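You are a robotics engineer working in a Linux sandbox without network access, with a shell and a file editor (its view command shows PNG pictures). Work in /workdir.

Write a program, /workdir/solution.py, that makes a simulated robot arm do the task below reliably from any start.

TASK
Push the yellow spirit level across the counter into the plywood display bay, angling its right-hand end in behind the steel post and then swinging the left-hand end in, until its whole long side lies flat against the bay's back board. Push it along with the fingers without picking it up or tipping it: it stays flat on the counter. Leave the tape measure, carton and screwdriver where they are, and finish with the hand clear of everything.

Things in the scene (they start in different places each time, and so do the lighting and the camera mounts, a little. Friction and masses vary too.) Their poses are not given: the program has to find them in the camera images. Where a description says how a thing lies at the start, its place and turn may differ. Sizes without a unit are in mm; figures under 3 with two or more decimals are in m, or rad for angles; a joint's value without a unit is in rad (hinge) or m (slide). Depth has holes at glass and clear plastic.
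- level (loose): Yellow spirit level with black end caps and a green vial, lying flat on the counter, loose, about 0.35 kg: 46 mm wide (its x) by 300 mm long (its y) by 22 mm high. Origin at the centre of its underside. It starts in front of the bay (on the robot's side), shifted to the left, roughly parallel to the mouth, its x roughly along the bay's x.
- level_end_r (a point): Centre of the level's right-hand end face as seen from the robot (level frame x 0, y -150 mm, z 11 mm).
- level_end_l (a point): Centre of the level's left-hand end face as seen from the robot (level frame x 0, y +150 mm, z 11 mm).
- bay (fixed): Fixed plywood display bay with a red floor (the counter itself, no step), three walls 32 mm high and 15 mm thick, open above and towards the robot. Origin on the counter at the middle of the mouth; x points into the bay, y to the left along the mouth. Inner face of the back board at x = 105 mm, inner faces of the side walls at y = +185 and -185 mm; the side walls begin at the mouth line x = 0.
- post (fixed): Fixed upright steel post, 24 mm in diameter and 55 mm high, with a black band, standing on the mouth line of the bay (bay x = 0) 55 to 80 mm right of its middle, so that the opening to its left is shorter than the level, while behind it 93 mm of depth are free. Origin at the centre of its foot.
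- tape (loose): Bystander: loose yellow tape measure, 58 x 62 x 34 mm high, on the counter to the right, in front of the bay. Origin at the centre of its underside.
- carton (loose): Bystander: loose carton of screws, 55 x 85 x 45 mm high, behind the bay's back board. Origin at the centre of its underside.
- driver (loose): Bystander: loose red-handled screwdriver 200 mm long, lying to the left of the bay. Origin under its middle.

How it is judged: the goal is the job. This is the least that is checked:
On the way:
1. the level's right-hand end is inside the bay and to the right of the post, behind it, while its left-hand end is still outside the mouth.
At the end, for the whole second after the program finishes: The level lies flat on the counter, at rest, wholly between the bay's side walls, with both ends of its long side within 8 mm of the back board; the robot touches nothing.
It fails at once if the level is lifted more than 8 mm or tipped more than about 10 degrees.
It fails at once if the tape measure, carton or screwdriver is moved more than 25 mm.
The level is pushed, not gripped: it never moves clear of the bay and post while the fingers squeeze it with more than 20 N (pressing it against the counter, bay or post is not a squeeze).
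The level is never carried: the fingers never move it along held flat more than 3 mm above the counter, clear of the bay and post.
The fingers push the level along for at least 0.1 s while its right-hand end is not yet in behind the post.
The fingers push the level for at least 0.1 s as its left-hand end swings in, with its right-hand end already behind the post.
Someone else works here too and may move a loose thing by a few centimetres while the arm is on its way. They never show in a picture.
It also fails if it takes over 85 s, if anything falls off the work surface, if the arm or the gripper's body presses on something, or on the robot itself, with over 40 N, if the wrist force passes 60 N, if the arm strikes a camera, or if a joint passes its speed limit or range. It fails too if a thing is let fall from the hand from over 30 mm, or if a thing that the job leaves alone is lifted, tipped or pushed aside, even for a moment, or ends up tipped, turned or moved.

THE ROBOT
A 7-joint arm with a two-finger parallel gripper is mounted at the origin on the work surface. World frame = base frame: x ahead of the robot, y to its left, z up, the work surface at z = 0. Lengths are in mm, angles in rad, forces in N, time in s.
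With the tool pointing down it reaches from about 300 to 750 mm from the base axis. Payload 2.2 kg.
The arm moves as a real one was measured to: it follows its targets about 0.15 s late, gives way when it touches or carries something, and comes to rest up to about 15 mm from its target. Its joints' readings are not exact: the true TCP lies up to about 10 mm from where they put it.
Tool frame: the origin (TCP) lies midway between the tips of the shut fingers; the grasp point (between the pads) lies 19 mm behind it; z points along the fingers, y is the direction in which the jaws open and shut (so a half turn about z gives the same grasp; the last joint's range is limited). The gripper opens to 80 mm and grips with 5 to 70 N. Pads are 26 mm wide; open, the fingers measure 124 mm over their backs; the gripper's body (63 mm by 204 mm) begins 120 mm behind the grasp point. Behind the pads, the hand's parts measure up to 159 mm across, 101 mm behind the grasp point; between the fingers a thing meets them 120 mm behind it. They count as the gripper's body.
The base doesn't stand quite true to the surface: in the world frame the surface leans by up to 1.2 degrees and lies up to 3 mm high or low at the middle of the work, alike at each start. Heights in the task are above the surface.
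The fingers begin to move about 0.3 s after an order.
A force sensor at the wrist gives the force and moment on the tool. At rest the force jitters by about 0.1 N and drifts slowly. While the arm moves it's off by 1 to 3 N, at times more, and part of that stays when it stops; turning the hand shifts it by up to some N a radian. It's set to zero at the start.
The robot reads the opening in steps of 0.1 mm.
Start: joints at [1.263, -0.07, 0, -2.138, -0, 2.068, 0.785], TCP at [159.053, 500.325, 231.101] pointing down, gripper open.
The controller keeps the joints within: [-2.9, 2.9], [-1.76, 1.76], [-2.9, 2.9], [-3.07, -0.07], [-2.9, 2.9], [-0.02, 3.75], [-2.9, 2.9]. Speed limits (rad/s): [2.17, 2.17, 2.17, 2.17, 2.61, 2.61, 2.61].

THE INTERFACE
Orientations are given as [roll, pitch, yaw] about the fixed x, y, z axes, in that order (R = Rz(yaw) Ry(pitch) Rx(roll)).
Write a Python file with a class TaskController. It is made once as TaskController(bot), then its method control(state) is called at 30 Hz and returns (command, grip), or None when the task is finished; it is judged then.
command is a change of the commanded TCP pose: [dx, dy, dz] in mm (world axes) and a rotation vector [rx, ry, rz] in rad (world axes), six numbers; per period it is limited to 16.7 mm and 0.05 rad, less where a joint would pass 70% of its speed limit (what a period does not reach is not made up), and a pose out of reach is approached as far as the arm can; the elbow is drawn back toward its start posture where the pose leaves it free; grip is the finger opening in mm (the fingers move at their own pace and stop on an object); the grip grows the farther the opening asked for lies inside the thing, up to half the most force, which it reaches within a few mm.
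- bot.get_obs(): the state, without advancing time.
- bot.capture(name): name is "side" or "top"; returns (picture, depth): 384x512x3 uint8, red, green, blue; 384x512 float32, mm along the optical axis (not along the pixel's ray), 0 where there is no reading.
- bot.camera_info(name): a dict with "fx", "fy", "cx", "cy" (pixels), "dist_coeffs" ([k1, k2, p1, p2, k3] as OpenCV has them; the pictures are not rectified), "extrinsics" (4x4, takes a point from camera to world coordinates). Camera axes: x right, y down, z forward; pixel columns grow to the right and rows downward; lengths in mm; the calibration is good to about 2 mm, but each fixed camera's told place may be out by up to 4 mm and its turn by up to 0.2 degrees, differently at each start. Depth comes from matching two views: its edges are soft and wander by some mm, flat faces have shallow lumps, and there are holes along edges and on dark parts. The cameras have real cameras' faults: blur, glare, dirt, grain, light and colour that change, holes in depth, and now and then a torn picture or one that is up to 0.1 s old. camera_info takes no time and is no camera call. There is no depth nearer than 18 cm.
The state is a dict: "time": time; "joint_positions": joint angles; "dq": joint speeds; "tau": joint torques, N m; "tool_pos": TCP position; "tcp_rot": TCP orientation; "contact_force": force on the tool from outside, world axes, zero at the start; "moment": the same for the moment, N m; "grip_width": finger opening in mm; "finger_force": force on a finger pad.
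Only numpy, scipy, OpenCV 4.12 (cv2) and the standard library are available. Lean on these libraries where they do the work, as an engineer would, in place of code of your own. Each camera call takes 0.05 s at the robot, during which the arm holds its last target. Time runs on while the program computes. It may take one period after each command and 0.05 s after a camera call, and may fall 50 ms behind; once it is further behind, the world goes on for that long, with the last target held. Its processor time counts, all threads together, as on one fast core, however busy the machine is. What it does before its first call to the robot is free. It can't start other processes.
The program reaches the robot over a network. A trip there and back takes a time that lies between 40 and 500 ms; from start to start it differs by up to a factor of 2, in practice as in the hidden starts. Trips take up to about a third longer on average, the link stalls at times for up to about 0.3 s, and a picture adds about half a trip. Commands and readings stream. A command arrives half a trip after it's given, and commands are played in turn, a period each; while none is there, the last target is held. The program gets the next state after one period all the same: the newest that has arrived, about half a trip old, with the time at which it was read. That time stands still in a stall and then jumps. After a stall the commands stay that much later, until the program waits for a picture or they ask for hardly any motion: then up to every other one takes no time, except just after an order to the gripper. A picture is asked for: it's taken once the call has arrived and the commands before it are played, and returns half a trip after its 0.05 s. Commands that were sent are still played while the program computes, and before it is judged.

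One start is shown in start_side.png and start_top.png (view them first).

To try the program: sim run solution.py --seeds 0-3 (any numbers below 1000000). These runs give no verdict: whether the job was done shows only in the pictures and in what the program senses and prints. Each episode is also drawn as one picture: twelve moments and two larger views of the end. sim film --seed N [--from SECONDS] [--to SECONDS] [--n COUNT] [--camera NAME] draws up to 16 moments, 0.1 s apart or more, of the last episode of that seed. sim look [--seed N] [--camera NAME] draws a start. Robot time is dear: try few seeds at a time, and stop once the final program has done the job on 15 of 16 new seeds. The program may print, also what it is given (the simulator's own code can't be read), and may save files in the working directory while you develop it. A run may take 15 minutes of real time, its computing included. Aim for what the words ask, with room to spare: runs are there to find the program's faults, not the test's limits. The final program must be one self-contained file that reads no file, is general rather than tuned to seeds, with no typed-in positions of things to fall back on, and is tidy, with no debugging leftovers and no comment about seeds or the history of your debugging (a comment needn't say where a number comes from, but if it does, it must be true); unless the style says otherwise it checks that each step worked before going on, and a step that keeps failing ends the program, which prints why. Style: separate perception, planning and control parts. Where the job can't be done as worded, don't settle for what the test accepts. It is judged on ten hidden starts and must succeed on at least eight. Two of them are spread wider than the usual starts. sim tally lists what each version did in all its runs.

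View /workdir/start_side.png

View /workdir/start_top.png

```bash
cd /workdir; ls -la; sim --help; sim run --help; sim look --help; sim film --help; nproc; python3 -V; python3 -c "import matplotlib; print(matplotlib.__version__)"
```

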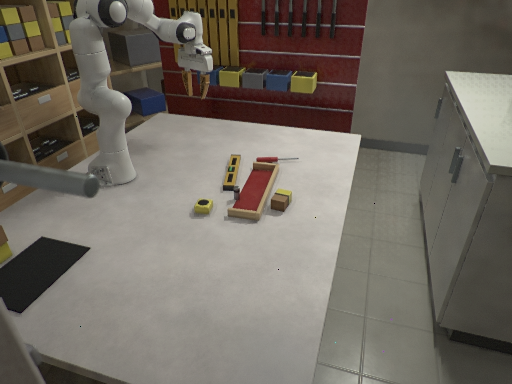

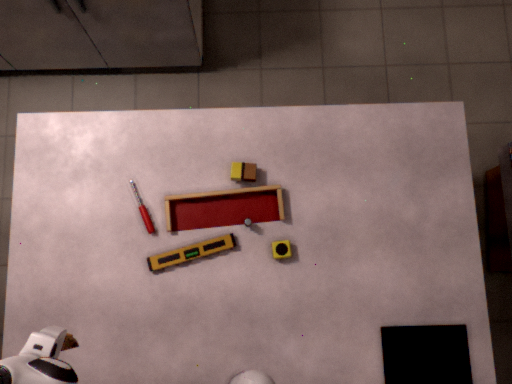

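```text
total 528
drwxr-xr-x  3 agent agent   4096 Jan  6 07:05 .
drwxr-xr-x 23 root  root    4096 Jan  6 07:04 ..
drwxr-xr-x  2 agent agent   4096 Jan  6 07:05 pics
-rw-r--r--  1 agent agent 255523 Jan  1  1970 start_side.png
-rw-r--r--  1 agent agent 266892 Jan  1  1970 start_top.png
usage: sim [-h] {run,look,film,tally} ...

positional arguments:
  {run,look,film,tally}

options:
  -h, --help            show this help message and exit
usage: sim run [-h] [--seeds SEEDS] [--film] program

positional arguments:
  program

options:
  -h, --help     show this help message and exit
  --seeds SEEDS
  --film
usage: sim look [-h] [--seed SEED] [--camera CAMERA]

options:
  -h, --help       show this help message and exit
  --seed SEED
  --camera CAMERA
usage: sim film [-h] [--seed SEED] [--from START] [--to STOP] [--n N]
                [--camera CAMERA]

options:
  -h, --help       show this help message and exit
  --seed SEED
  --from START
  --to STOP
  --n N
  --camera CAMERA
4
Python 3.13.15
Traceback (most recent call last):
  File "<string>", line 1, in <module>
    import matplotlib; print(matplotlib.__version__)
    ^^^^^^^^^^^^^^^^^
ModuleNotFoundError: No module named 'matplotlib'
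```

```bash
cd /workdir; mkdir -p data; cat > grab.py <<'E'
import numpy as np, pickle, time, os
class TaskController:
    def __init__(s, bot):
        s.bot=bot; s.n=0
    def control(s, st):
        b=s.bot
        d={'st':st}
        print(st)
        for c in ('top','side'):
            d[c+'_info']=b.camera_info(c)
            d[c]=[]
            for i in range(4 if c=='top' else 2):
                d[c].append(b.capture(c)); print(b.get_obs()['time'])
        print(d['top_info'],d['side_info'])
        k=len(os.listdir('/workdir/data'))
        pickle.dump(d,open('/workdir/data/g_%d.pkl'%(time.time()*1000),'wb'))
        return None
E
sim run grab.py --seeds 0-5; ls data pics
```

```text
seed 0: ran (2.47 s)
  peaks (forces smoothed over 0.04 s; joint_speed as a share of its limit): {'wrist_N': 0.04, 'joint_speed': 0.0}
  printed:
    {'time': 0.0, 'joint_positions': array([ 1.26298683e+00, -6.69288784e-02,  2.58038673e-05, -2.13776808e+00,
           -2.67620870e-07,  2.06797518e+00,  7.85025362e-01]), 'dq': array([-0.00141962, -0.00099469, -0.00116947, -0.00044107,  0.00053697,
            0.00256974,  0.00022581]), 'tau': array([ 1.77974865e-01, -2.86833043e+01,  2.07648778e-01,  2.30765285e+01,
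            5.64278081e-01,  2.46246034e+00, -1.70041157e-02]), 'tool_pos': array([158.99492497, 500.16321298, 229.54427767]), 'tcp_rot': array([3.14159062e+00, 2.86401445e-03, 1.26298733e+00]), 'contact_force': array([0., 0., 0.]), 'moment': array([-0.00146942, -0.00095048, -0.00221025]), 'finger_force': 0.0, 'grip_width': 80.514}
    0.1417
    0.375
    0.5667
    0.7167
    0.9417
    1.1167
    {'fx': 486.88000000000005, 'fy': 486.88000000000005, 'cx': 249.18, 'cy': 194.3, 'dist_coeffs': array([0.0161, 0.    , 0.    , 0.    , 0.    ]), 'extrinsics': array([[-5.88473313e-03, -9.83374640e-01,  1.81492938e-01,
             3.40425624e+02],
           [-9.99982670e-01,  5.81799404e-03, -9.00108595e-04,
            -1.37373355e+01],
           [-1.70780864e-04, -1.81495089e-01, -9.83391836e-01,
             1.62491719e+03],
           [ 0.00000000e+00,  0.00000000e+00,  0.00000000e+00,
             1.00000000e+00]])} {'fx': 369.1626666666666, 'fy': 369.1626666666666, 'cx': 255.5, 'cy': 191.5, 'dist_coeffs': array([-0.,  0.,  0.,  0.,  0.]), 'extrinsics': array([[ 9.50733352e-01,  1.72122492e-01, -2.57837045e-01,
             1.00030381e+03],
           [ 3.09415329e-01, -4.75367230e-01,  8.23582510e-01,
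            -1.17898905e+03],
           [ 1.91897919e-02, -8.62786094e-01, -5.05204818e-01,
             7.57778284e+02],
           [ 0.00000000e+00,  0.00000000e+00,  0.00000000e+00,
             1.00000000e+00]])}
seed 1: ran (2.53 s)
  peaks (forces smoothed over 0.04 s; joint_speed as a share of its limit): {'wrist_N': 0.04, 'joint_speed': 0.0}
  printed:
    {'time': 0.0, 'joint_positions': array([ 1.26300316e+00, -6.69139131e-02,  3.03075522e-06, -2.13778433e+00,
            4.34529731e-06,  2.06801838e+00,  7.84993086e-01]), 'dq': array([-0.00122256, -0.00049422,  0.00140159,  0.00072473,  0.00070613,
            0.00154684,  0.00061189]), 'tau': array([ 1.86087407e-01, -2.86229393e+01,  2.36668440e-01,  2.31483863e+01,
            6.18050469e-01,  2.48564474e+00, -1.79492695e-02]), 'tool_pos': array([158.99848147, 500.16738701, 229.5326496 ]), 'tcp_rot': array([-3.14158902e+00,  2.85204138e-03,  1.26301102e+00]), 'contact_force': array([0., 0., 0.]), 'moment': array([ 0.00218109, -0.00499024,  0.00147641]), 'finger_force': 0.0, 'grip_width': 80.514}
    0.15
    0.35
    0.5583
    0.7583
    0.9667
    1.1667
    {'fx': 486.88000000000005, 'fy': 486.88000000000005, 'cx': 249.18, 'cy': 194.3, 'dist_coeffs': array([0.0161, 0.    , 0.    , 0.    , 0.    ]), 'extrinsics': array([[-1.99010946e-02, -9.82160742e-01,  1.86987226e-01,
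             3.25191344e+02],
           [-9.99787278e-01,  2.05629815e-02,  1.60060098e-03,
            -3.94026343e+00],
           [-5.41706232e-03, -1.86915596e-01, -9.82361041e-01,
             1.64743825e+03],
           [ 0.00000000e+00,  0.00000000e+00,  0.00000000e+00,
             1.00000000e+00]])} {'fx': 369.1626666666666, 'fy': 369.1626666666666, 'cx': 255.5, 'cy': 191.5, 'dist_coeffs': array([-0.,  0.,  0.,  0.,  0.]), 'extrinsics': array([[ 9.56333252e-01,  1.38221034e-01, -2.57529916e-01,
             9.99687979e+02],
           [ 2.91911268e-01, -4.95844256e-01,  8.17879139e-01,
            -1.16446512e+03],
           [-1.46466297e-02, -8.57340901e-01, -5.14540627e-01,
             7.71964537e+02],
           [ 0.00000000e+00,  0.00000000e+00,  0.00000000e+00,
             1.00000000e+00]])}
seed 2: ran (2.39 s)
  peaks (forces smoothed over 0.04 s; joint_speed as a share of its limit): {'wrist_N': 0.04, 'joint_speed': 0.0}
  printed:
    {'time': 0.0, 'joint_positions': array([ 1.26302514e+00, -6.69133542e-02,  1.35333088e-05, -2.13776960e+00,
           -1.34209421e-05,  2.06803148e+00,  7.85003969e-01]), 'dq': array([ 7.68035343e-04,  4.34551411e-05,  7.54182674e-04, -1.42351596e-03,
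            5.39777113e-04,  8.59230818e-04,  1.95329032e-04]), 'tau': array([  0.17688586, -28.67834748,   0.14644815,  23.07587003,
             0.58081572,   2.46655723,  -0.08229842]), 'tool_pos': array([158.9893687 , 500.18107799, 229.54032781]), 'tcp_rot': array([3.14157996e+00, 2.82476801e-03, 1.26304107e+00]), 'contact_force': array([0., 0., 0.]), 'moment': array([ 0.0005493 ,  0.00286574, -0.00156079]), 'finger_force': 0.0, 'grip_width': 80.514}
    0.2333
    0.3833
    0.55
    0.7333
    0.8917
    1.0583
    {'fx': 486.88000000000005, 'fy': 486.88000000000005, 'cx': 249.18, 'cy': 194.3, 'dist_coeffs': array([0.0161, 0.    , 0.    , 0.    , 0.    ]), 'extrinsics': array([[ 1.45636305e-02, -9.82770754e-01,  1.84254025e-01,
             3.34839519e+02],
           [-9.99694438e-01, -1.79923072e-02, -1.69501472e-02,
             1.39686662e+01],
           [ 1.99732639e-02, -1.83950868e-01, -9.82732490e-01,
             1.65061576e+03],
           [ 0.00000000e+00,  0.00000000e+00,  0.00000000e+00,
             1.00000000e+00]])} {'fx': 369.1626666666666, 'fy': 369.1626666666666, 'cx': 255.5, 'cy': 191.5, 'dist_coeffs': array([-0.,  0.,  0.,  0.,  0.]), 'extrinsics': array([[ 9.51545101e-01,  1.80657336e-01, -2.48847036e-01,
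             9.95217031e+02],
           [ 3.06823723e-01, -5.03769828e-01,  8.07511711e-01,
            -1.16178539e+03],
           [ 2.05212858e-02, -8.44735987e-01, -5.34789669e-01,
             7.93330792e+02],
           [ 0.00000000e+00,  0.00000000e+00,  0.00000000e+00,
             1.00000000e+00]])}
seed 3: ran (2.09 s)
  peaks (forces smoothed over 0.04 s; joint_speed as a share of its limit): {'wrist_N': 0.04, 'joint_speed': 0.0}
  printed:
    {'time': 0.0, 'joint_positions': array([ 1.26300930e+00, -6.69162924e-02, -2.77662267e-06, -2.13777146e+00,
            2.63232390e-05,  2.06800977e+00,  7.85009118e-01]), 'dq': array([ 6.46070739e-05,  3.09419910e-04, -3.19349127e-04, -1.10975240e-03,
           -1.13108147e-04, -2.96018070e-04,  1.95917120e-05]), 'tau': array([ 2.38172080e-01, -2.86525695e+01,  1.77964063e-01,  2.30207415e+01,
            5.79246340e-01,  2.50159460e+00, -5.35083310e-03]), 'tool_pos': array([158.99431428, 500.17188047, 229.53911871]), 'tcp_rot': array([-3.14156939e+00,  2.84539091e-03,  1.26298486e+00]), 'contact_force': array([0., 0., 0.]), 'moment': array([-0.00145161, -0.002018  , -0.00308588]), 'finger_force': 0.0, 'grip_width': 80.514}
    0.1
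    0.25
    0.3833
    0.5167
    0.6333
    0.7667
    {'fx': 486.88000000000005, 'fy': 486.88000000000005, 'cx': 249.18, 'cy': 194.3, 'dist_coeffs': array([0.0161, 0.    , 0.    , 0.    , 0.    ]), 'extrinsics': array([[ 2.31221537e-02, -9.86385109e-01,  1.62818251e-01,
             3.48089592e+02],
           [-9.99722214e-01, -2.20691680e-02,  8.27322471e-03,
            -2.95535171e+00],
           [-4.56732231e-03, -1.62964317e-01, -9.86621392e-01,
             1.65205110e+03],
           [ 0.00000000e+00,  0.00000000e+00,  0.00000000e+00,
             1.00000000e+00]])} {'fx': 369.1626666666666, 'fy': 369.1626666666666, 'cx': 255.5, 'cy': 191.5, 'dist_coeffs': array([-0.,  0.,  0.,  0.,  0.]), 'extrinsics': array([[ 9.50803208e-01,  1.71114915e-01, -2.58249773e-01,
             9.79897842e+02],
           [ 3.09368193e-01, -4.80680563e-01,  8.20510523e-01,
            -1.15705165e+03],
           [ 1.62659417e-02, -8.60038303e-01, -5.09970133e-01,
             7.57368024e+02],
           [ 0.00000000e+00,  0.00000000e+00,  0.00000000e+00,
             1.00000000e+00]])}
seed 4: ran (2.37 s)
  peaks (forces smoothed over 0.04 s; joint_speed as a share of its limit): {'wrist_N': 0.04, 'joint_speed': 0.0}
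  printed:
    {'time': 0.0, 'joint_positions': array([ 1.26300701e+00, -6.69132256e-02,  8.92210148e-06, -2.13775836e+00,
            7.75164975e-06,  2.06800866e+00,  7.84973682e-01]), 'dq': array([-4.61648243e-04, -1.03500669e-03, -6.72078949e-04, -1.23251800e-04,
            4.03737281e-04,  2.53987456e-04,  1.60976760e-05]), 'tau': array([  0.19854889, -28.72720118,   0.15590473,  23.08694027,
             0.55178555,   2.54602654,  -0.09692184]), 'tool_pos': array([158.99529686, 500.17669921, 229.54348303]), 'tcp_rot': array([-3.14158637e+00,  2.83647661e-03,  1.26303853e+00]), 'contact_force': array([0., 0., 0.]), 'moment': array([ 0.00573176, -0.00411679,  0.00615526]), 'finger_force': 0.0, 'grip_width': 80.514}
    0.1417
    0.3083
    0.475
    0.6667
    0.8667
    1.0083
    {'fx': 486.88000000000005, 'fy': 486.88000000000005, 'cx': 249.18, 'cy': 194.3, 'dist_coeffs': array([0.0161, 0.    , 0.    , 0.    , 0.    ]), 'extrinsics': array([[ 1.32382977e-02, -9.82063312e-01,  1.88086147e-01,
             3.25799206e+02],
           [-9.99869298e-01, -1.12555234e-02,  1.16060162e-02,
            -1.67566615e+01],
           [-9.28083463e-03, -1.88215208e-01, -9.82083959e-01,
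             1.65169521e+03],
           [ 0.00000000e+00,  0.00000000e+00,  0.00000000e+00,
             1.00000000e+00]])} {'fx': 369.1626666666666, 'fy': 369.1626666666666, 'cx': 255.5, 'cy': 191.5, 'dist_coeffs': array([-0.,  0.,  0.,  0.,  0.]), 'extrinsics': array([[ 9.41730496e-01,  1.80960358e-01, -2.83543685e-01,
             1.01528362e+03],
           [ 3.36165570e-01, -4.77062992e-01,  8.12036706e-01,
            -1.19093285e+03],
           [ 1.16782549e-02, -8.60037354e-01, -5.10097410e-01,
             7.86567435e+02],
           [ 0.00000000e+00,  0.00000000e+00,  0.00000000e+00,
             1.00000000e+00]])}
seed 5: ran (2.65 s)
  peaks (forces smoothed over 0.04 s; joint_speed as a share of its limit): {'wrist_N': 0.04, 'joint_speed': 0.0}
  printed:
    {'time': 0.0, 'joint_positions': array([ 1.26301053e+00, -6.69305406e-02,  4.67604636e-06, -2.13779636e+00,
            1.08537218e-05,  2.06798814e+00,  7.84968736e-01]), 'dq': array([-0.000733  , -0.00163113,  0.00035639, -0.00046208,  0.0004809 ,
           -0.0011757 , -0.00076522]), 'tau': array([ 2.23726986e-01, -2.87418628e+01,  2.11230219e-01,  2.29929559e+01,
            5.40892538e-01,  2.45156568e+00,  7.62993345e-03]), 'tool_pos': array([158.98865424, 500.15704575, 229.53316643]), 'tcp_rot': array([-3.14158335e+00,  2.87767604e-03,  1.26304128e+00]), 'contact_force': array([0., 0., 0.]), 'moment': array([-0.0004844 ,  0.00129658,  0.00207844]), 'finger_force': 0.0, 'grip_width': 80.514}
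    0.1167
    0.5
    0.7
    0.9083
    1.1
    1.2833
    {'fx': 486.88000000000005, 'fy': 486.88000000000005, 'cx': 249.18, 'cy': 194.3, 'dist_coeffs': array([0.0161, 0.    , 0.    , 0.    , 0.    ]), 'extrinsics': array([[-1.48086579e-02, -9.83882393e-01,  1.78202527e-01,
             3.34183065e+02],
           [-9.99840904e-01,  1.27985391e-02, -1.24243167e-02,
             8.56339494e+00],
           [ 9.94333440e-03, -1.78358163e-01, -9.83915391e-01,
             1.63887783e+03],
           [ 0.00000000e+00,  0.00000000e+00,  0.00000000e+00,
             1.00000000e+00]])} {'fx': 369.1626666666666, 'fy': 369.1626666666666, 'cx': 255.5, 'cy': 191.5, 'dist_coeffs': array([-0.,  0.,  0.,  0.,  0.]), 'extrinsics': array([[ 9.56971190e-01,  1.36383728e-01, -2.56135942e-01,
             9.83775332e+02],
           [ 2.89913241e-01, -4.87398036e-01,  8.23646445e-01,
            -1.16758394e+03],
           [-1.25081826e-02, -8.62463120e-01, -5.05965327e-01,
             7.76154993e+02],
           [ 0.00000000e+00,  0.00000000e+00,  0.00000000e+00,
             1.00000000e+00]])}
6 run
data:
g_1799219125109.pkl
g_1799219125478.pkl
g_1799219125662.pkl
g_1799219125714.pkl
g_1799219131401.pkl
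g_1799219131706.pkl

pics:
```

```bash
cd /workdir; cat > v1.py <<'E'
import pickle,glob,numpy as np,cv2
def ortho(img,info,z,x0=250,x1=800,y0=-350,y1=450,res=1.):
    xs=np.arange(x1,x0,-res); ys=np.arange(y1,y0,-res)
    Y,X=np.meshgrid(ys,xs)
    P=np.stack([X,Y,np.full_like(X,z)],-1).reshape(-1,3)
    T=np.linalg.inv(info['extrinsics']); C=P@T[:3,:3].T+T[:3,3]
    u=C[:,:2]/C[:,2:]; u=u*(1+info['dist_coeffs'][0]*(u**2).sum(1,keepdims=True))
    mx=(u[:,0]*info['fx']+info['cx']).reshape(X.shape).astype('f4'); my=(u[:,1]*info['fy']+info['cy']).reshape(X.shape).astype('f4')
    return cv2.remap(img,mx,my,cv2.INTER_CUBIC if img.ndim==3 else cv2.INTER_NEAREST)
def cloud(dep,info):
    v,u=np.mgrid[:384,:512]
    K=np.array([[info['fx'],0,info['cx']],[0,info['fy'],info['cy']],[0,0,1]])
    n=cv2.undistortPoints(np.stack([u,v],-1).reshape(-1,1,2).astype('f8'),K,info['dist_coeffs']).reshape(384,512,2)
    C=np.dstack([n*dep[...,None],dep]); T=info['extrinsics']
    return C@T[:3,:3].T+T[:3,3]
if __name__=='__main__':
  A=[];B=[];S=[]
  for f in sorted(glob.glob('data/g_*')):
    d=pickle.load(open(f,'rb')); im,dep=d['top'][0]
    A.append(ortho(im,d['top_info'],10)[...,::-1])
    S.append(ortho(d['side'][0][0],d['side_info'],10)[...,::-1])
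    for c in ('top','side'):
      dep=d[c][0][1]
      P=cloud(dep,d[c+'_info']); m=(dep>0)&(P[...,0]>250)&(P[...,0]<750)&(abs(P[...,1])<450)&(abs(P[...,2])<25)
      p=P[m]
      for i in range(5):
        co=np.linalg.lstsq(np.c_[p[:,0]-500,p[:,1],np.ones(len(p))],p[:,2],rcond=None)[0]; r=p[:,2]-np.c_[p[:,0]-500,p[:,1],np.ones(len(p))]@co; p=p[abs(r)<2.5*r.std()]
      print(c,co,r.std())
      if c=='top':
        h=(P[...,2]-(co[0]*(P[...,0]-500)+co[1]*P[...,1]+co[2])).astype('f4'); h[dep==0]=-100
        o=ortho(h,d['top_info'],10); cm=cv2.applyColorMap(np.clip((o+10)*3.6,0,255).astype('u1'),cv2.COLORMAP_TURBO); cm[o<-90]=0; B.append(cm)
  for n,L in (('a',A),('b',B),('s',S)):
    cv2.imwrite(n+'.png',np.vstack([np.hstack(L[i:i+2]) for i in (0,2,4)]))
E
python3 v1.py
```

View /workdir/a.png

View /workdir/b.png

View /workdir/s.png

```text
top [ 9.60229462e-03 -3.59275044e-03  3.98947941e+00] 4.601360938232671
side [ 1.10687242e-02 -2.54729380e-03 -4.48677211e+00] 2.8309881439177
top [ 1.15778509e-02  3.91781930e-03 -3.94380859e+00] 4.625515530245024
side [0.00679993 0.0023978  0.04279438] 2.950857126770067
top [ 0.00835835  0.00563163 -1.94598611] 4.528460007862282
side [ 1.07221837e-02  2.13444236e-04 -5.43952128e+00] 2.924757118613195
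top [ 1.28730084e-02 -1.26790254e-04 -7.94348708e-01] 4.644858649261948
side [ 1.62547041e-02  6.70278692e-04 -5.28526697e+00] 2.8532114124710697
top [ 1.13682011e-02  6.78454747e-05 -9.43224405e+00] 4.718262792123451
side [0.00903168 0.00440989 2.24786614] 2.838551465788079
top [ 1.03126806e-02  1.13440861e-03 -1.01422353e+01] 4.620514819510582
side [ 0.01138704  0.00324192 -3.05552712] 2.8624351200249256
```

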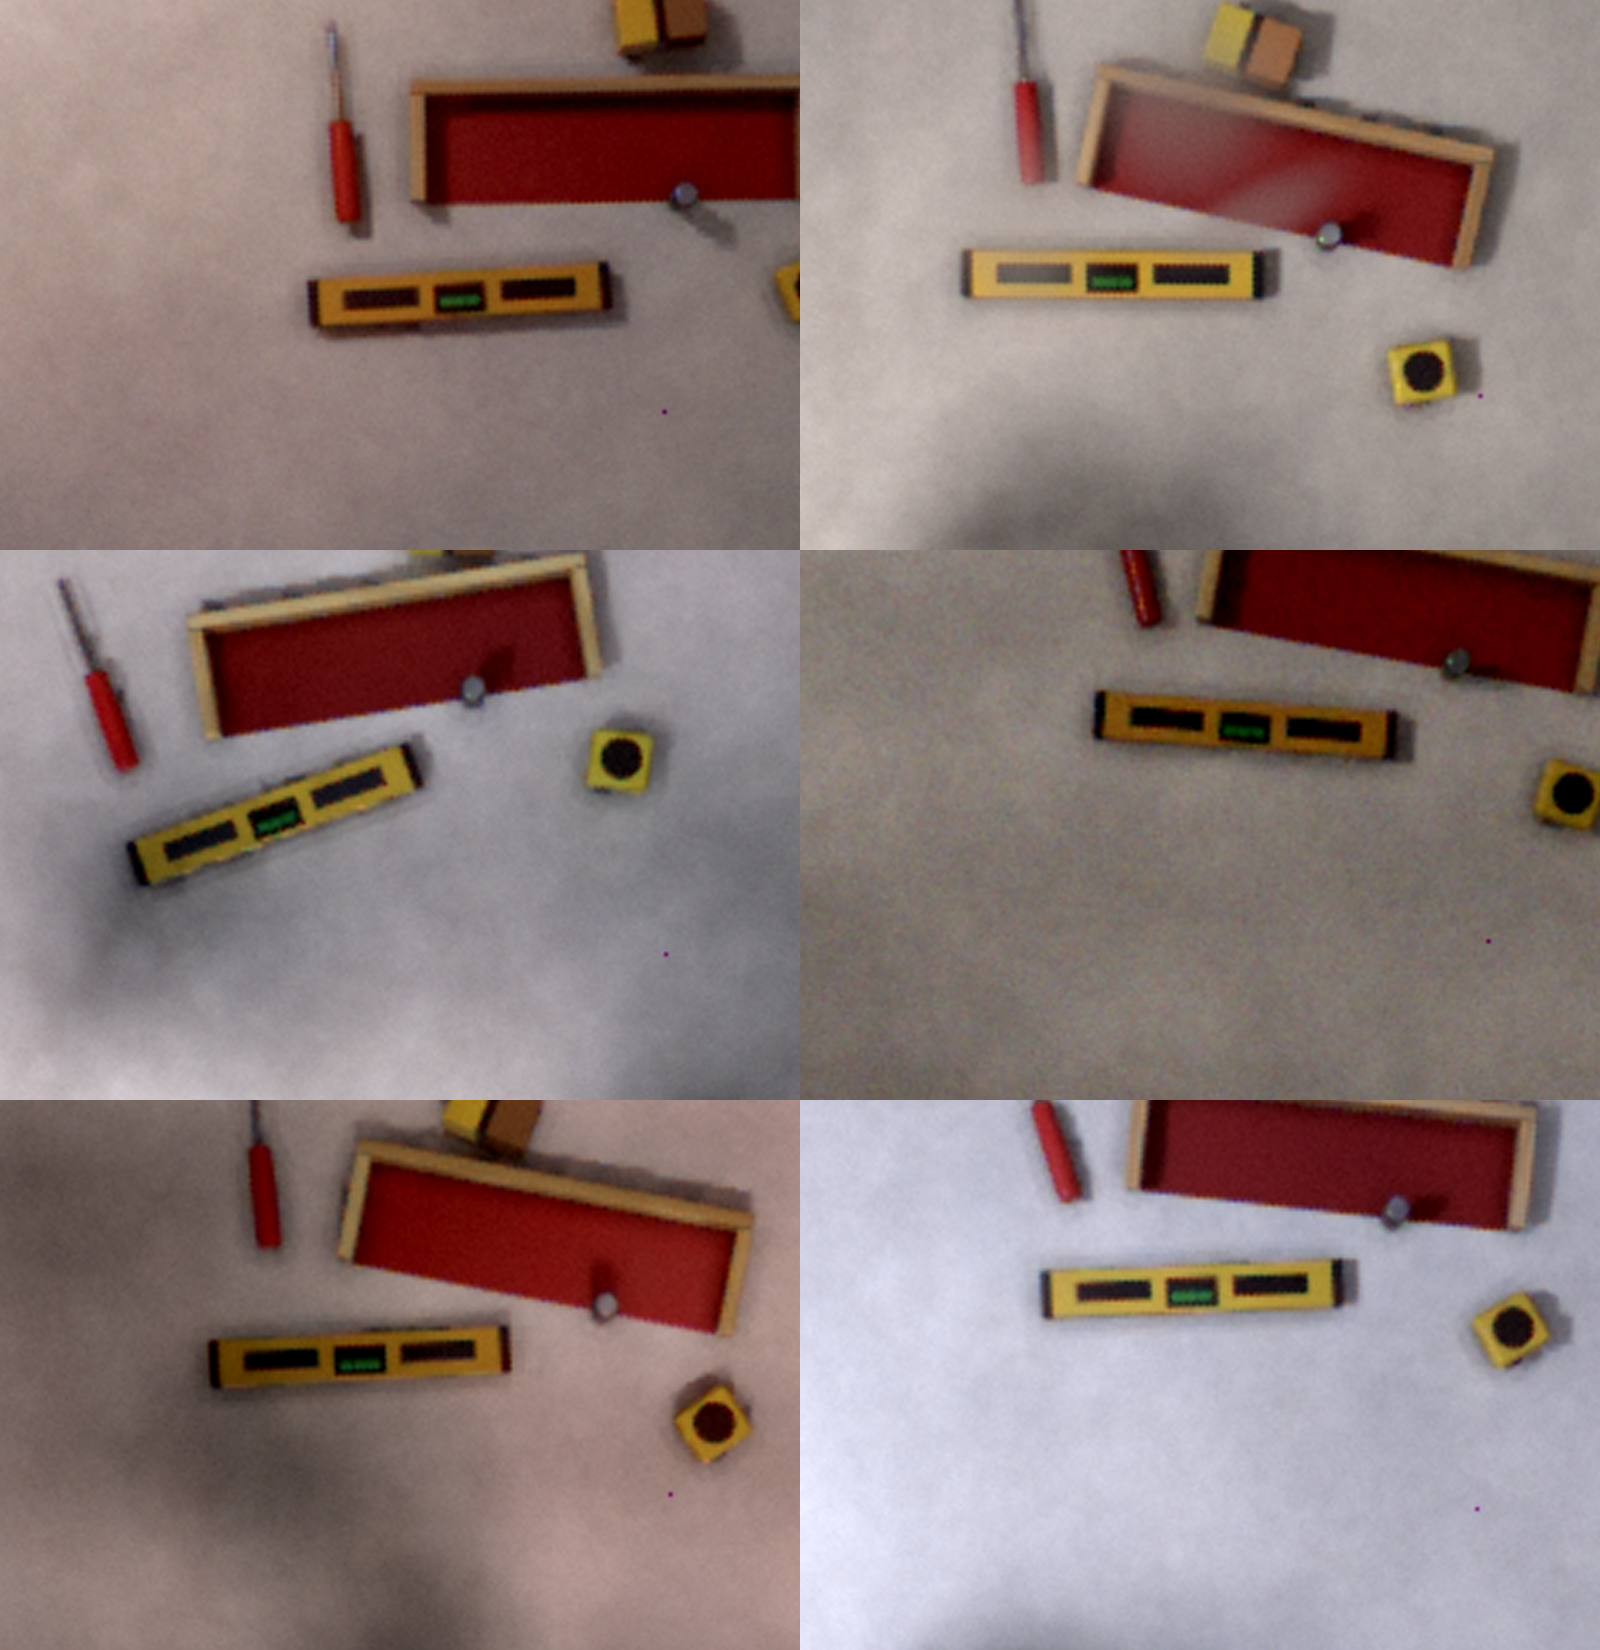

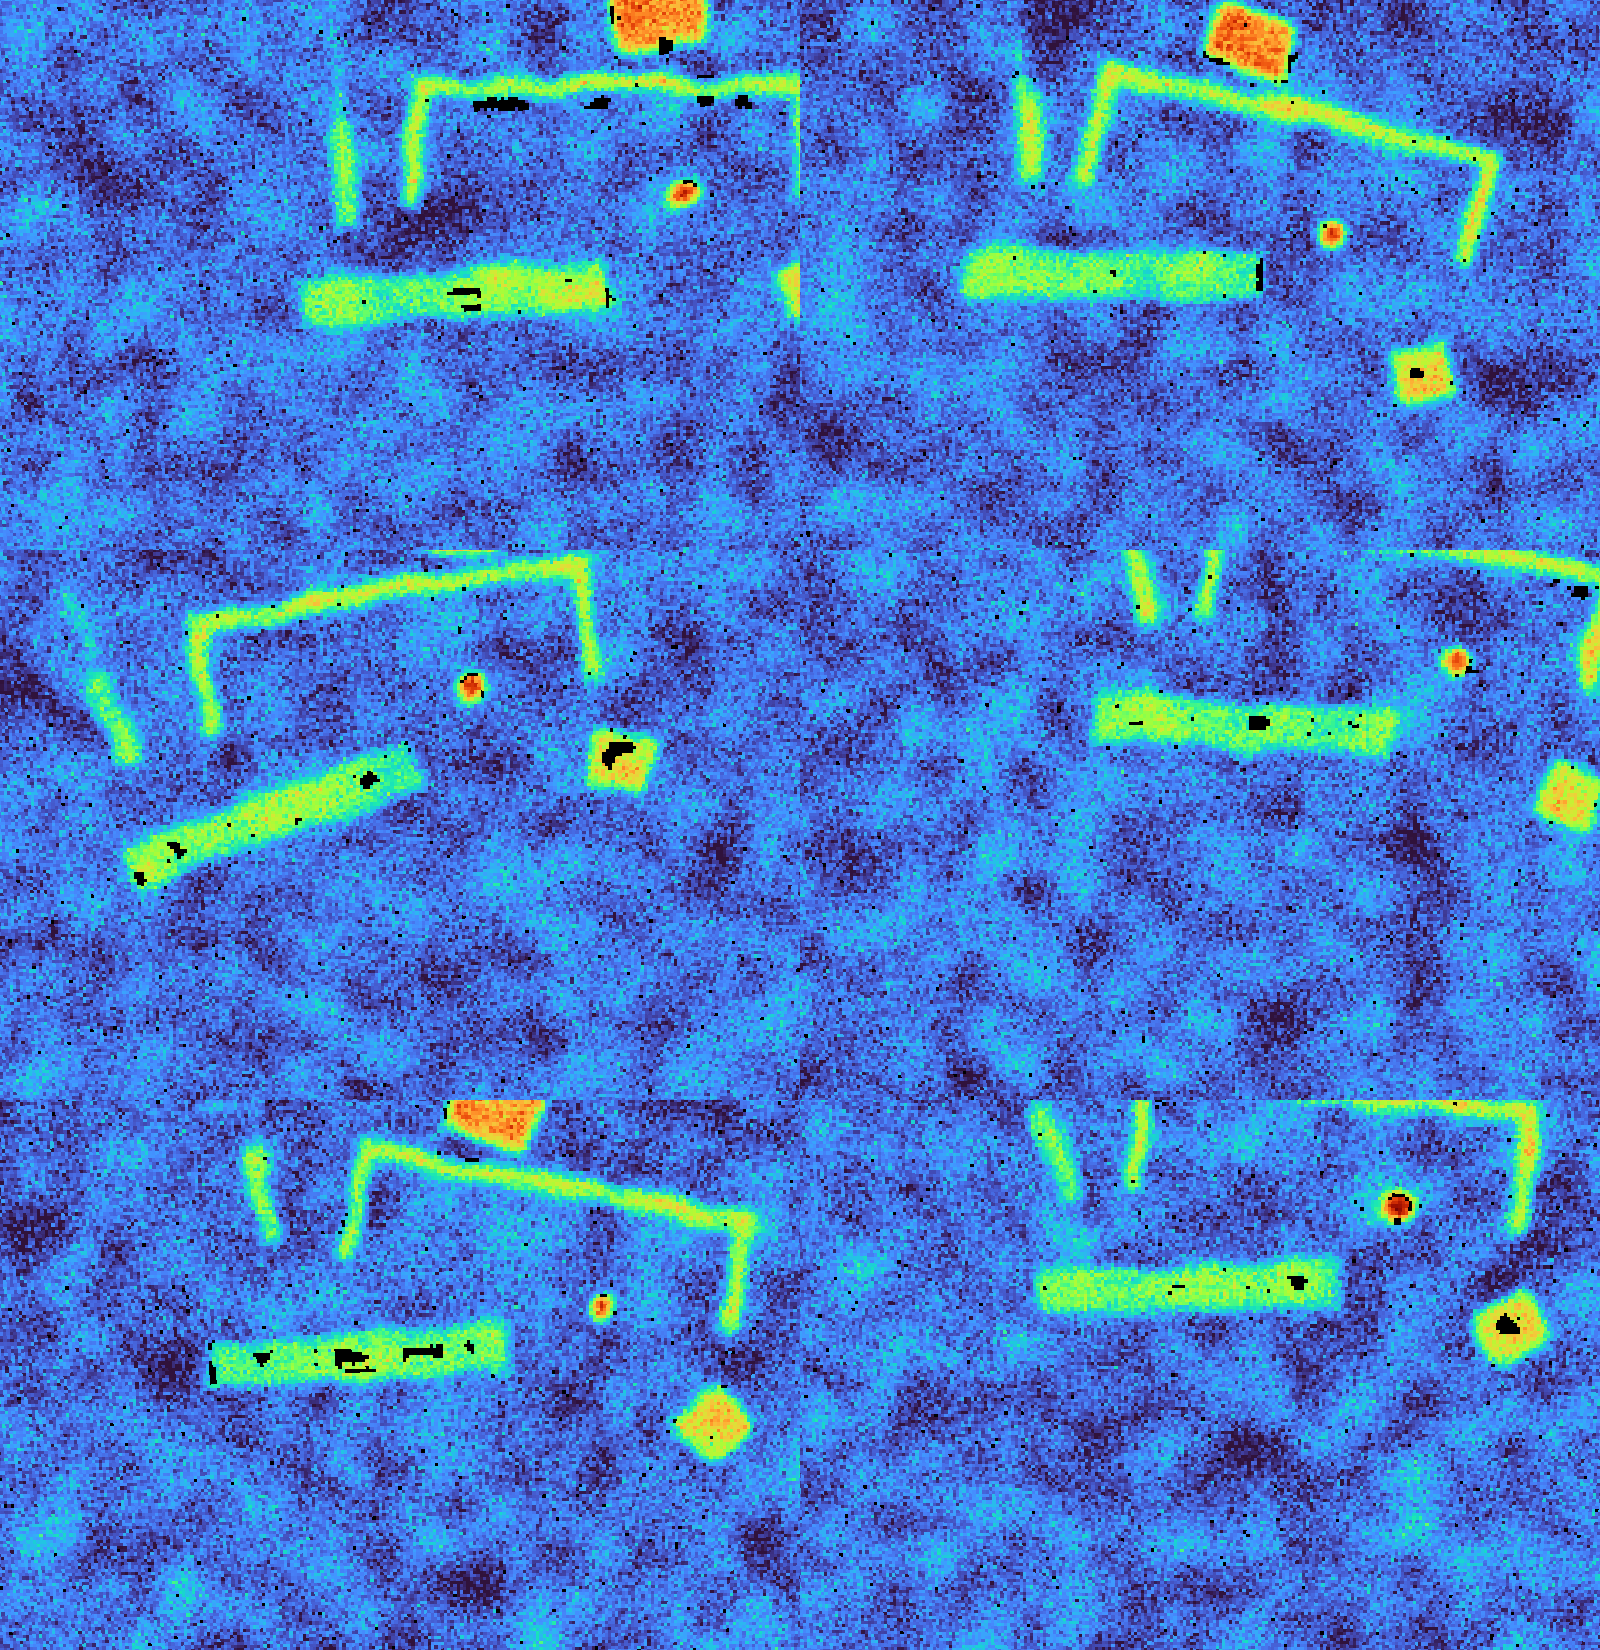

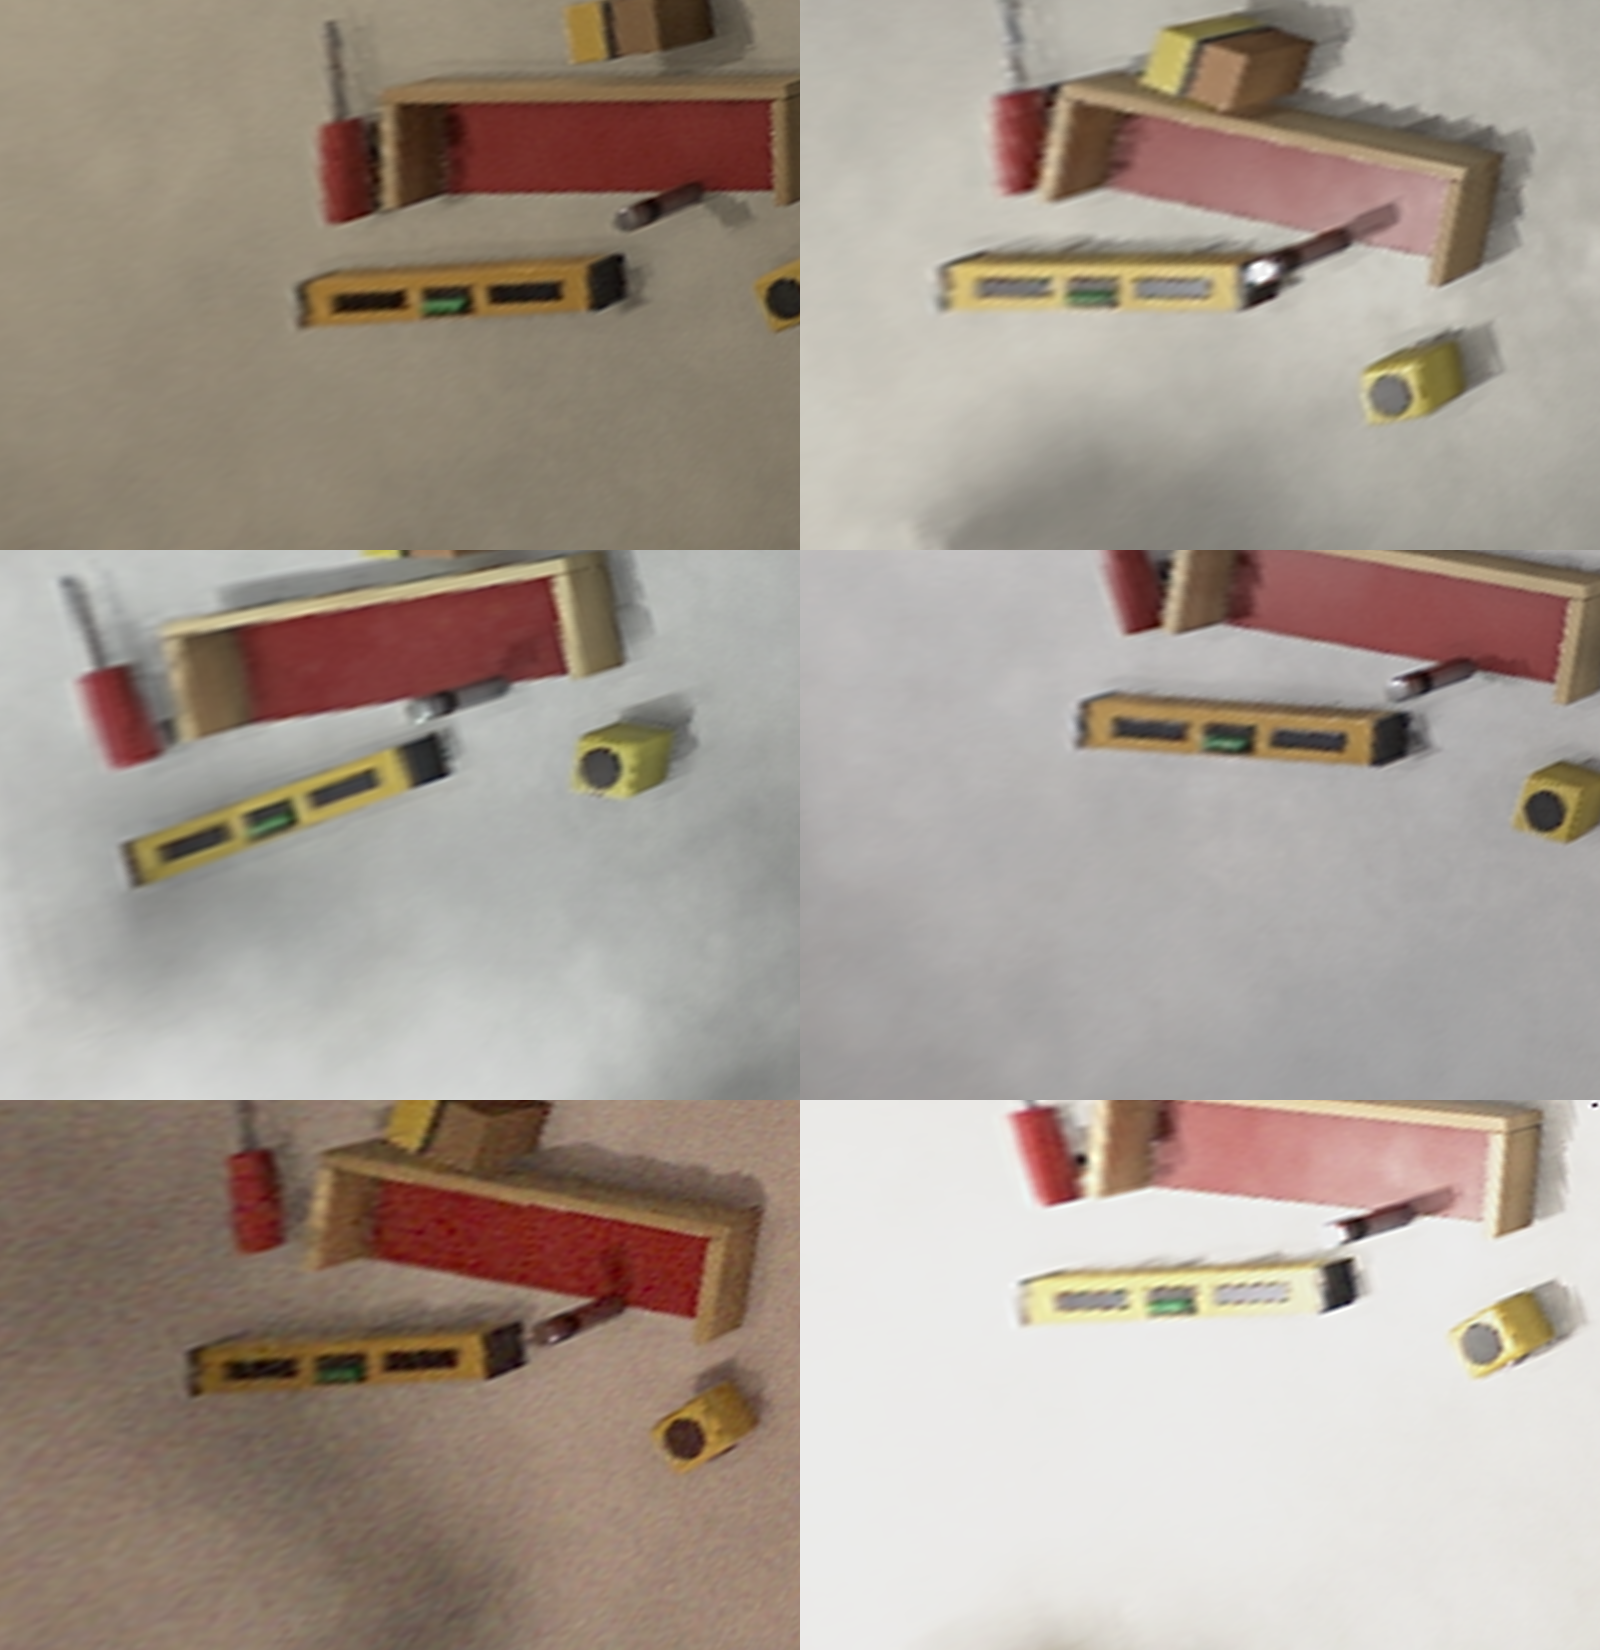

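```bash
cd /workdir; cat > v2.py <<'E'
import pickle,glob,numpy as np,cv2
from v1 import *
out=[];ys=[]
for f in sorted(glob.glob('data/g_*')):
    d=pickle.load(open(f,'rb'))
    im=np.mean([t[0] for t in d['top']],0).astype('f4')
    o=ortho(im,d['top_info'],20,res=.5,x1=900)
    w=np.median(o.reshape(-1,3),0); o=o/w
    y=o[...,1]-o[...,2]
    m=cv2.morphologyEx((y>0.25).astype('u1'),cv2.MORPH_OPEN,np.ones((9,9)))
    cs,_=cv2.findContours(m,cv2.RETR_EXTERNAL,cv2.CHAIN_APPROX_NONE)
    c=max(cs,key=cv2.contourArea); (cx,cy),(a,b),an=cv2.minAreaRect(c)
    if a<b: an-=90
    print(a/2,b/2,an,w)
    M=cv2.getRotationMatrix2D((cx,cy),an,1); M[:,2]+=np.array([350,80])-(cx,cy)
    r=cv2.warpAffine(o,M,(701,161)); yy=r[...,1]-r[...,2]; ys.append(r)
    out.append(np.hstack([r[...,::-1]*200,np.dstack([yy*300+30]*3)]))
cv2.imwrite('a.png',np.clip(np.vstack(out),0,255))
r=np.mean(ys,0); y=r[...,1]-r[...,2]
np.set_printoptions(precision=2,suppress=True,linewidth=200)
print(y[74:86].mean(0)[::4]); print(y[:,170:230].mean(1)[::4]); print(y[:,330:370].mean(1)[::4])
E
python3 v2.py; python3 - <<'E'
import numpy as np
def fk(q):
    a=[0,0,0,82.5,-82.5,0,88];d=[333,0,316,0,384,0,0];al=np.array([0,-1,1,1,-1,1,1])*np.pi/2
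    T=np.eye(4)
    for i in range(7):
        c,s,ca,sa=np.cos(q[i]),np.sin(q[i]),np.cos(al[i]),np.sin(al[i])
        T=T@np.array([[c,-s,0,a[i]],[s*ca,c*ca,-sa,-d[i]*sa],[s*sa,c*sa,ca,d[i]*ca],[0,0,0,1]])
    return T
T=fk([1.26298683e+00, -6.69288784e-02,  2.58038673e-05, -2.13776808e+00,0,  2.06797518e+00,  7.85025362e-01]);print(T, np.linalg.inv(T)@[158.99492497, 500.16321298, 229.54427767,1])
E
```

View /workdir/a.png

```text
48.244651794433594 281.2188415527344 -3.6744918823242188 [143.0149   122.962265 120.08872 ]
279.579833984375 47.549903869628906 0.2893701493740082 [153.99913 143.87593 139.95268]
49.66636276245117 281.0387268066406 -19.817161560058594 [149.33917 143.71805 149.09998]
280.9848327636719 47.97093963623047 4.061522483825684 [124.15852  113.948654 107.39885 ]
48.656314849853516 280.28778076171875 -2.6887130737304688 [131.73004  111.858665 105.42129 ]
47.3295783996582 279.9701843261719 -2.1642227172851562 [180.36125 179.6012  194.74817]
[ 0.   -0.   -0.   -0.   -0.   -0.   -0.   -0.01 -0.    0.    0.   -0.   -0.03 -0.06 -0.04  0.    0.03  0.15  0.34  0.48  0.53  0.53  0.53  0.52  0.52  0.52  0.52  0.51  0.48  0.38  0.21  0.08  0.
 -0.01 -0.02 -0.01 -0.01 -0.01 -0.01 -0.01 -0.01 -0.01 -0.01 -0.01 -0.02 -0.01 -0.01 -0.01 -0.01 -0.01 -0.01 -0.01 -0.02 -0.01 -0.01 -0.02 -0.02 -0.02 -0.02 -0.02 -0.02 -0.02 -0.02 -0.02 -0.02  0.
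  0.1   0.27  0.44  0.54  0.56  0.57  0.56  0.53  0.41  0.21  0.07  0.02  0.04  0.06  0.06  0.06  0.06  0.06  0.05  0.06  0.07  0.06  0.06  0.05  0.04  0.05  0.06  0.06  0.05  0.05  0.04  0.03  0.01
  0.08  0.25  0.45  0.55  0.59  0.59  0.59  0.54  0.43  0.24  0.07 -0.01 -0.03 -0.03 -0.03 -0.03 -0.03 -0.03 -0.03 -0.02 -0.03 -0.03 -0.03 -0.03 -0.02 -0.03 -0.03 -0.02 -0.02 -0.03 -0.03 -0.02 -0.03
 -0.02 -0.02 -0.03 -0.03 -0.02 -0.03 -0.03 -0.02 -0.02 -0.02 -0.02  0.01  0.09  0.27  0.46  0.58  0.6   0.6   0.6   0.6   0.6   0.6   0.6   0.58  0.53  0.38  0.17  0.03 -0.01 -0.02 -0.    0.02  0.02
  0.01 -0.   -0.01 -0.01 -0.    0.   -0.   -0.01 -0.02 -0.01 -0.01]
[-0.   -0.   -0.    0.    0.01  0.01  0.01  0.05  0.14  0.29  0.42  0.5   0.52  0.51  0.42  0.25  0.08  0.01 -0.01 -0.01 -0.01 -0.02 -0.01  0.03  0.15  0.33  0.47  0.52  0.53  0.52  0.47  0.35  0.2
  0.08  0.04  0.02  0.02  0.02  0.02  0.02  0.02]
[ 0.01  0.01  0.    0.    0.    0.    0.02  0.08  0.21  0.37  0.5   0.56  0.57  0.53  0.38  0.18  0.04  0.01 -0.01  0.    0.04  0.15  0.26  0.34  0.36  0.32  0.22  0.11  0.12  0.25  0.36  0.33  0.2
  0.09  0.04  0.02  0.01  0.01  0.    0.01  0.01]
[[ 8.87921712e-01  4.59993785e-01 -8.66001744e-04  1.59265316e+02]
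 [ 4.59990145e-01 -8.87919824e-01 -2.72995263e-03  5.01015794e+02]
 [-2.02470136e-03  2.02563195e-03 -9.99995899e-01  5.41842995e+02]
 [ 0.00000000e+00  0.00000000e+00  0.00000000e+00  1.00000000e+00]] [4.64346860e-05 4.28458441e-05 3.12299998e+02 1.00000000e+00]
[ WARN:0@2.386] global loadsave.cpp:1063 imwrite_ Unsupported depth image for selected encoder is fallbacked to CV_8U.
```

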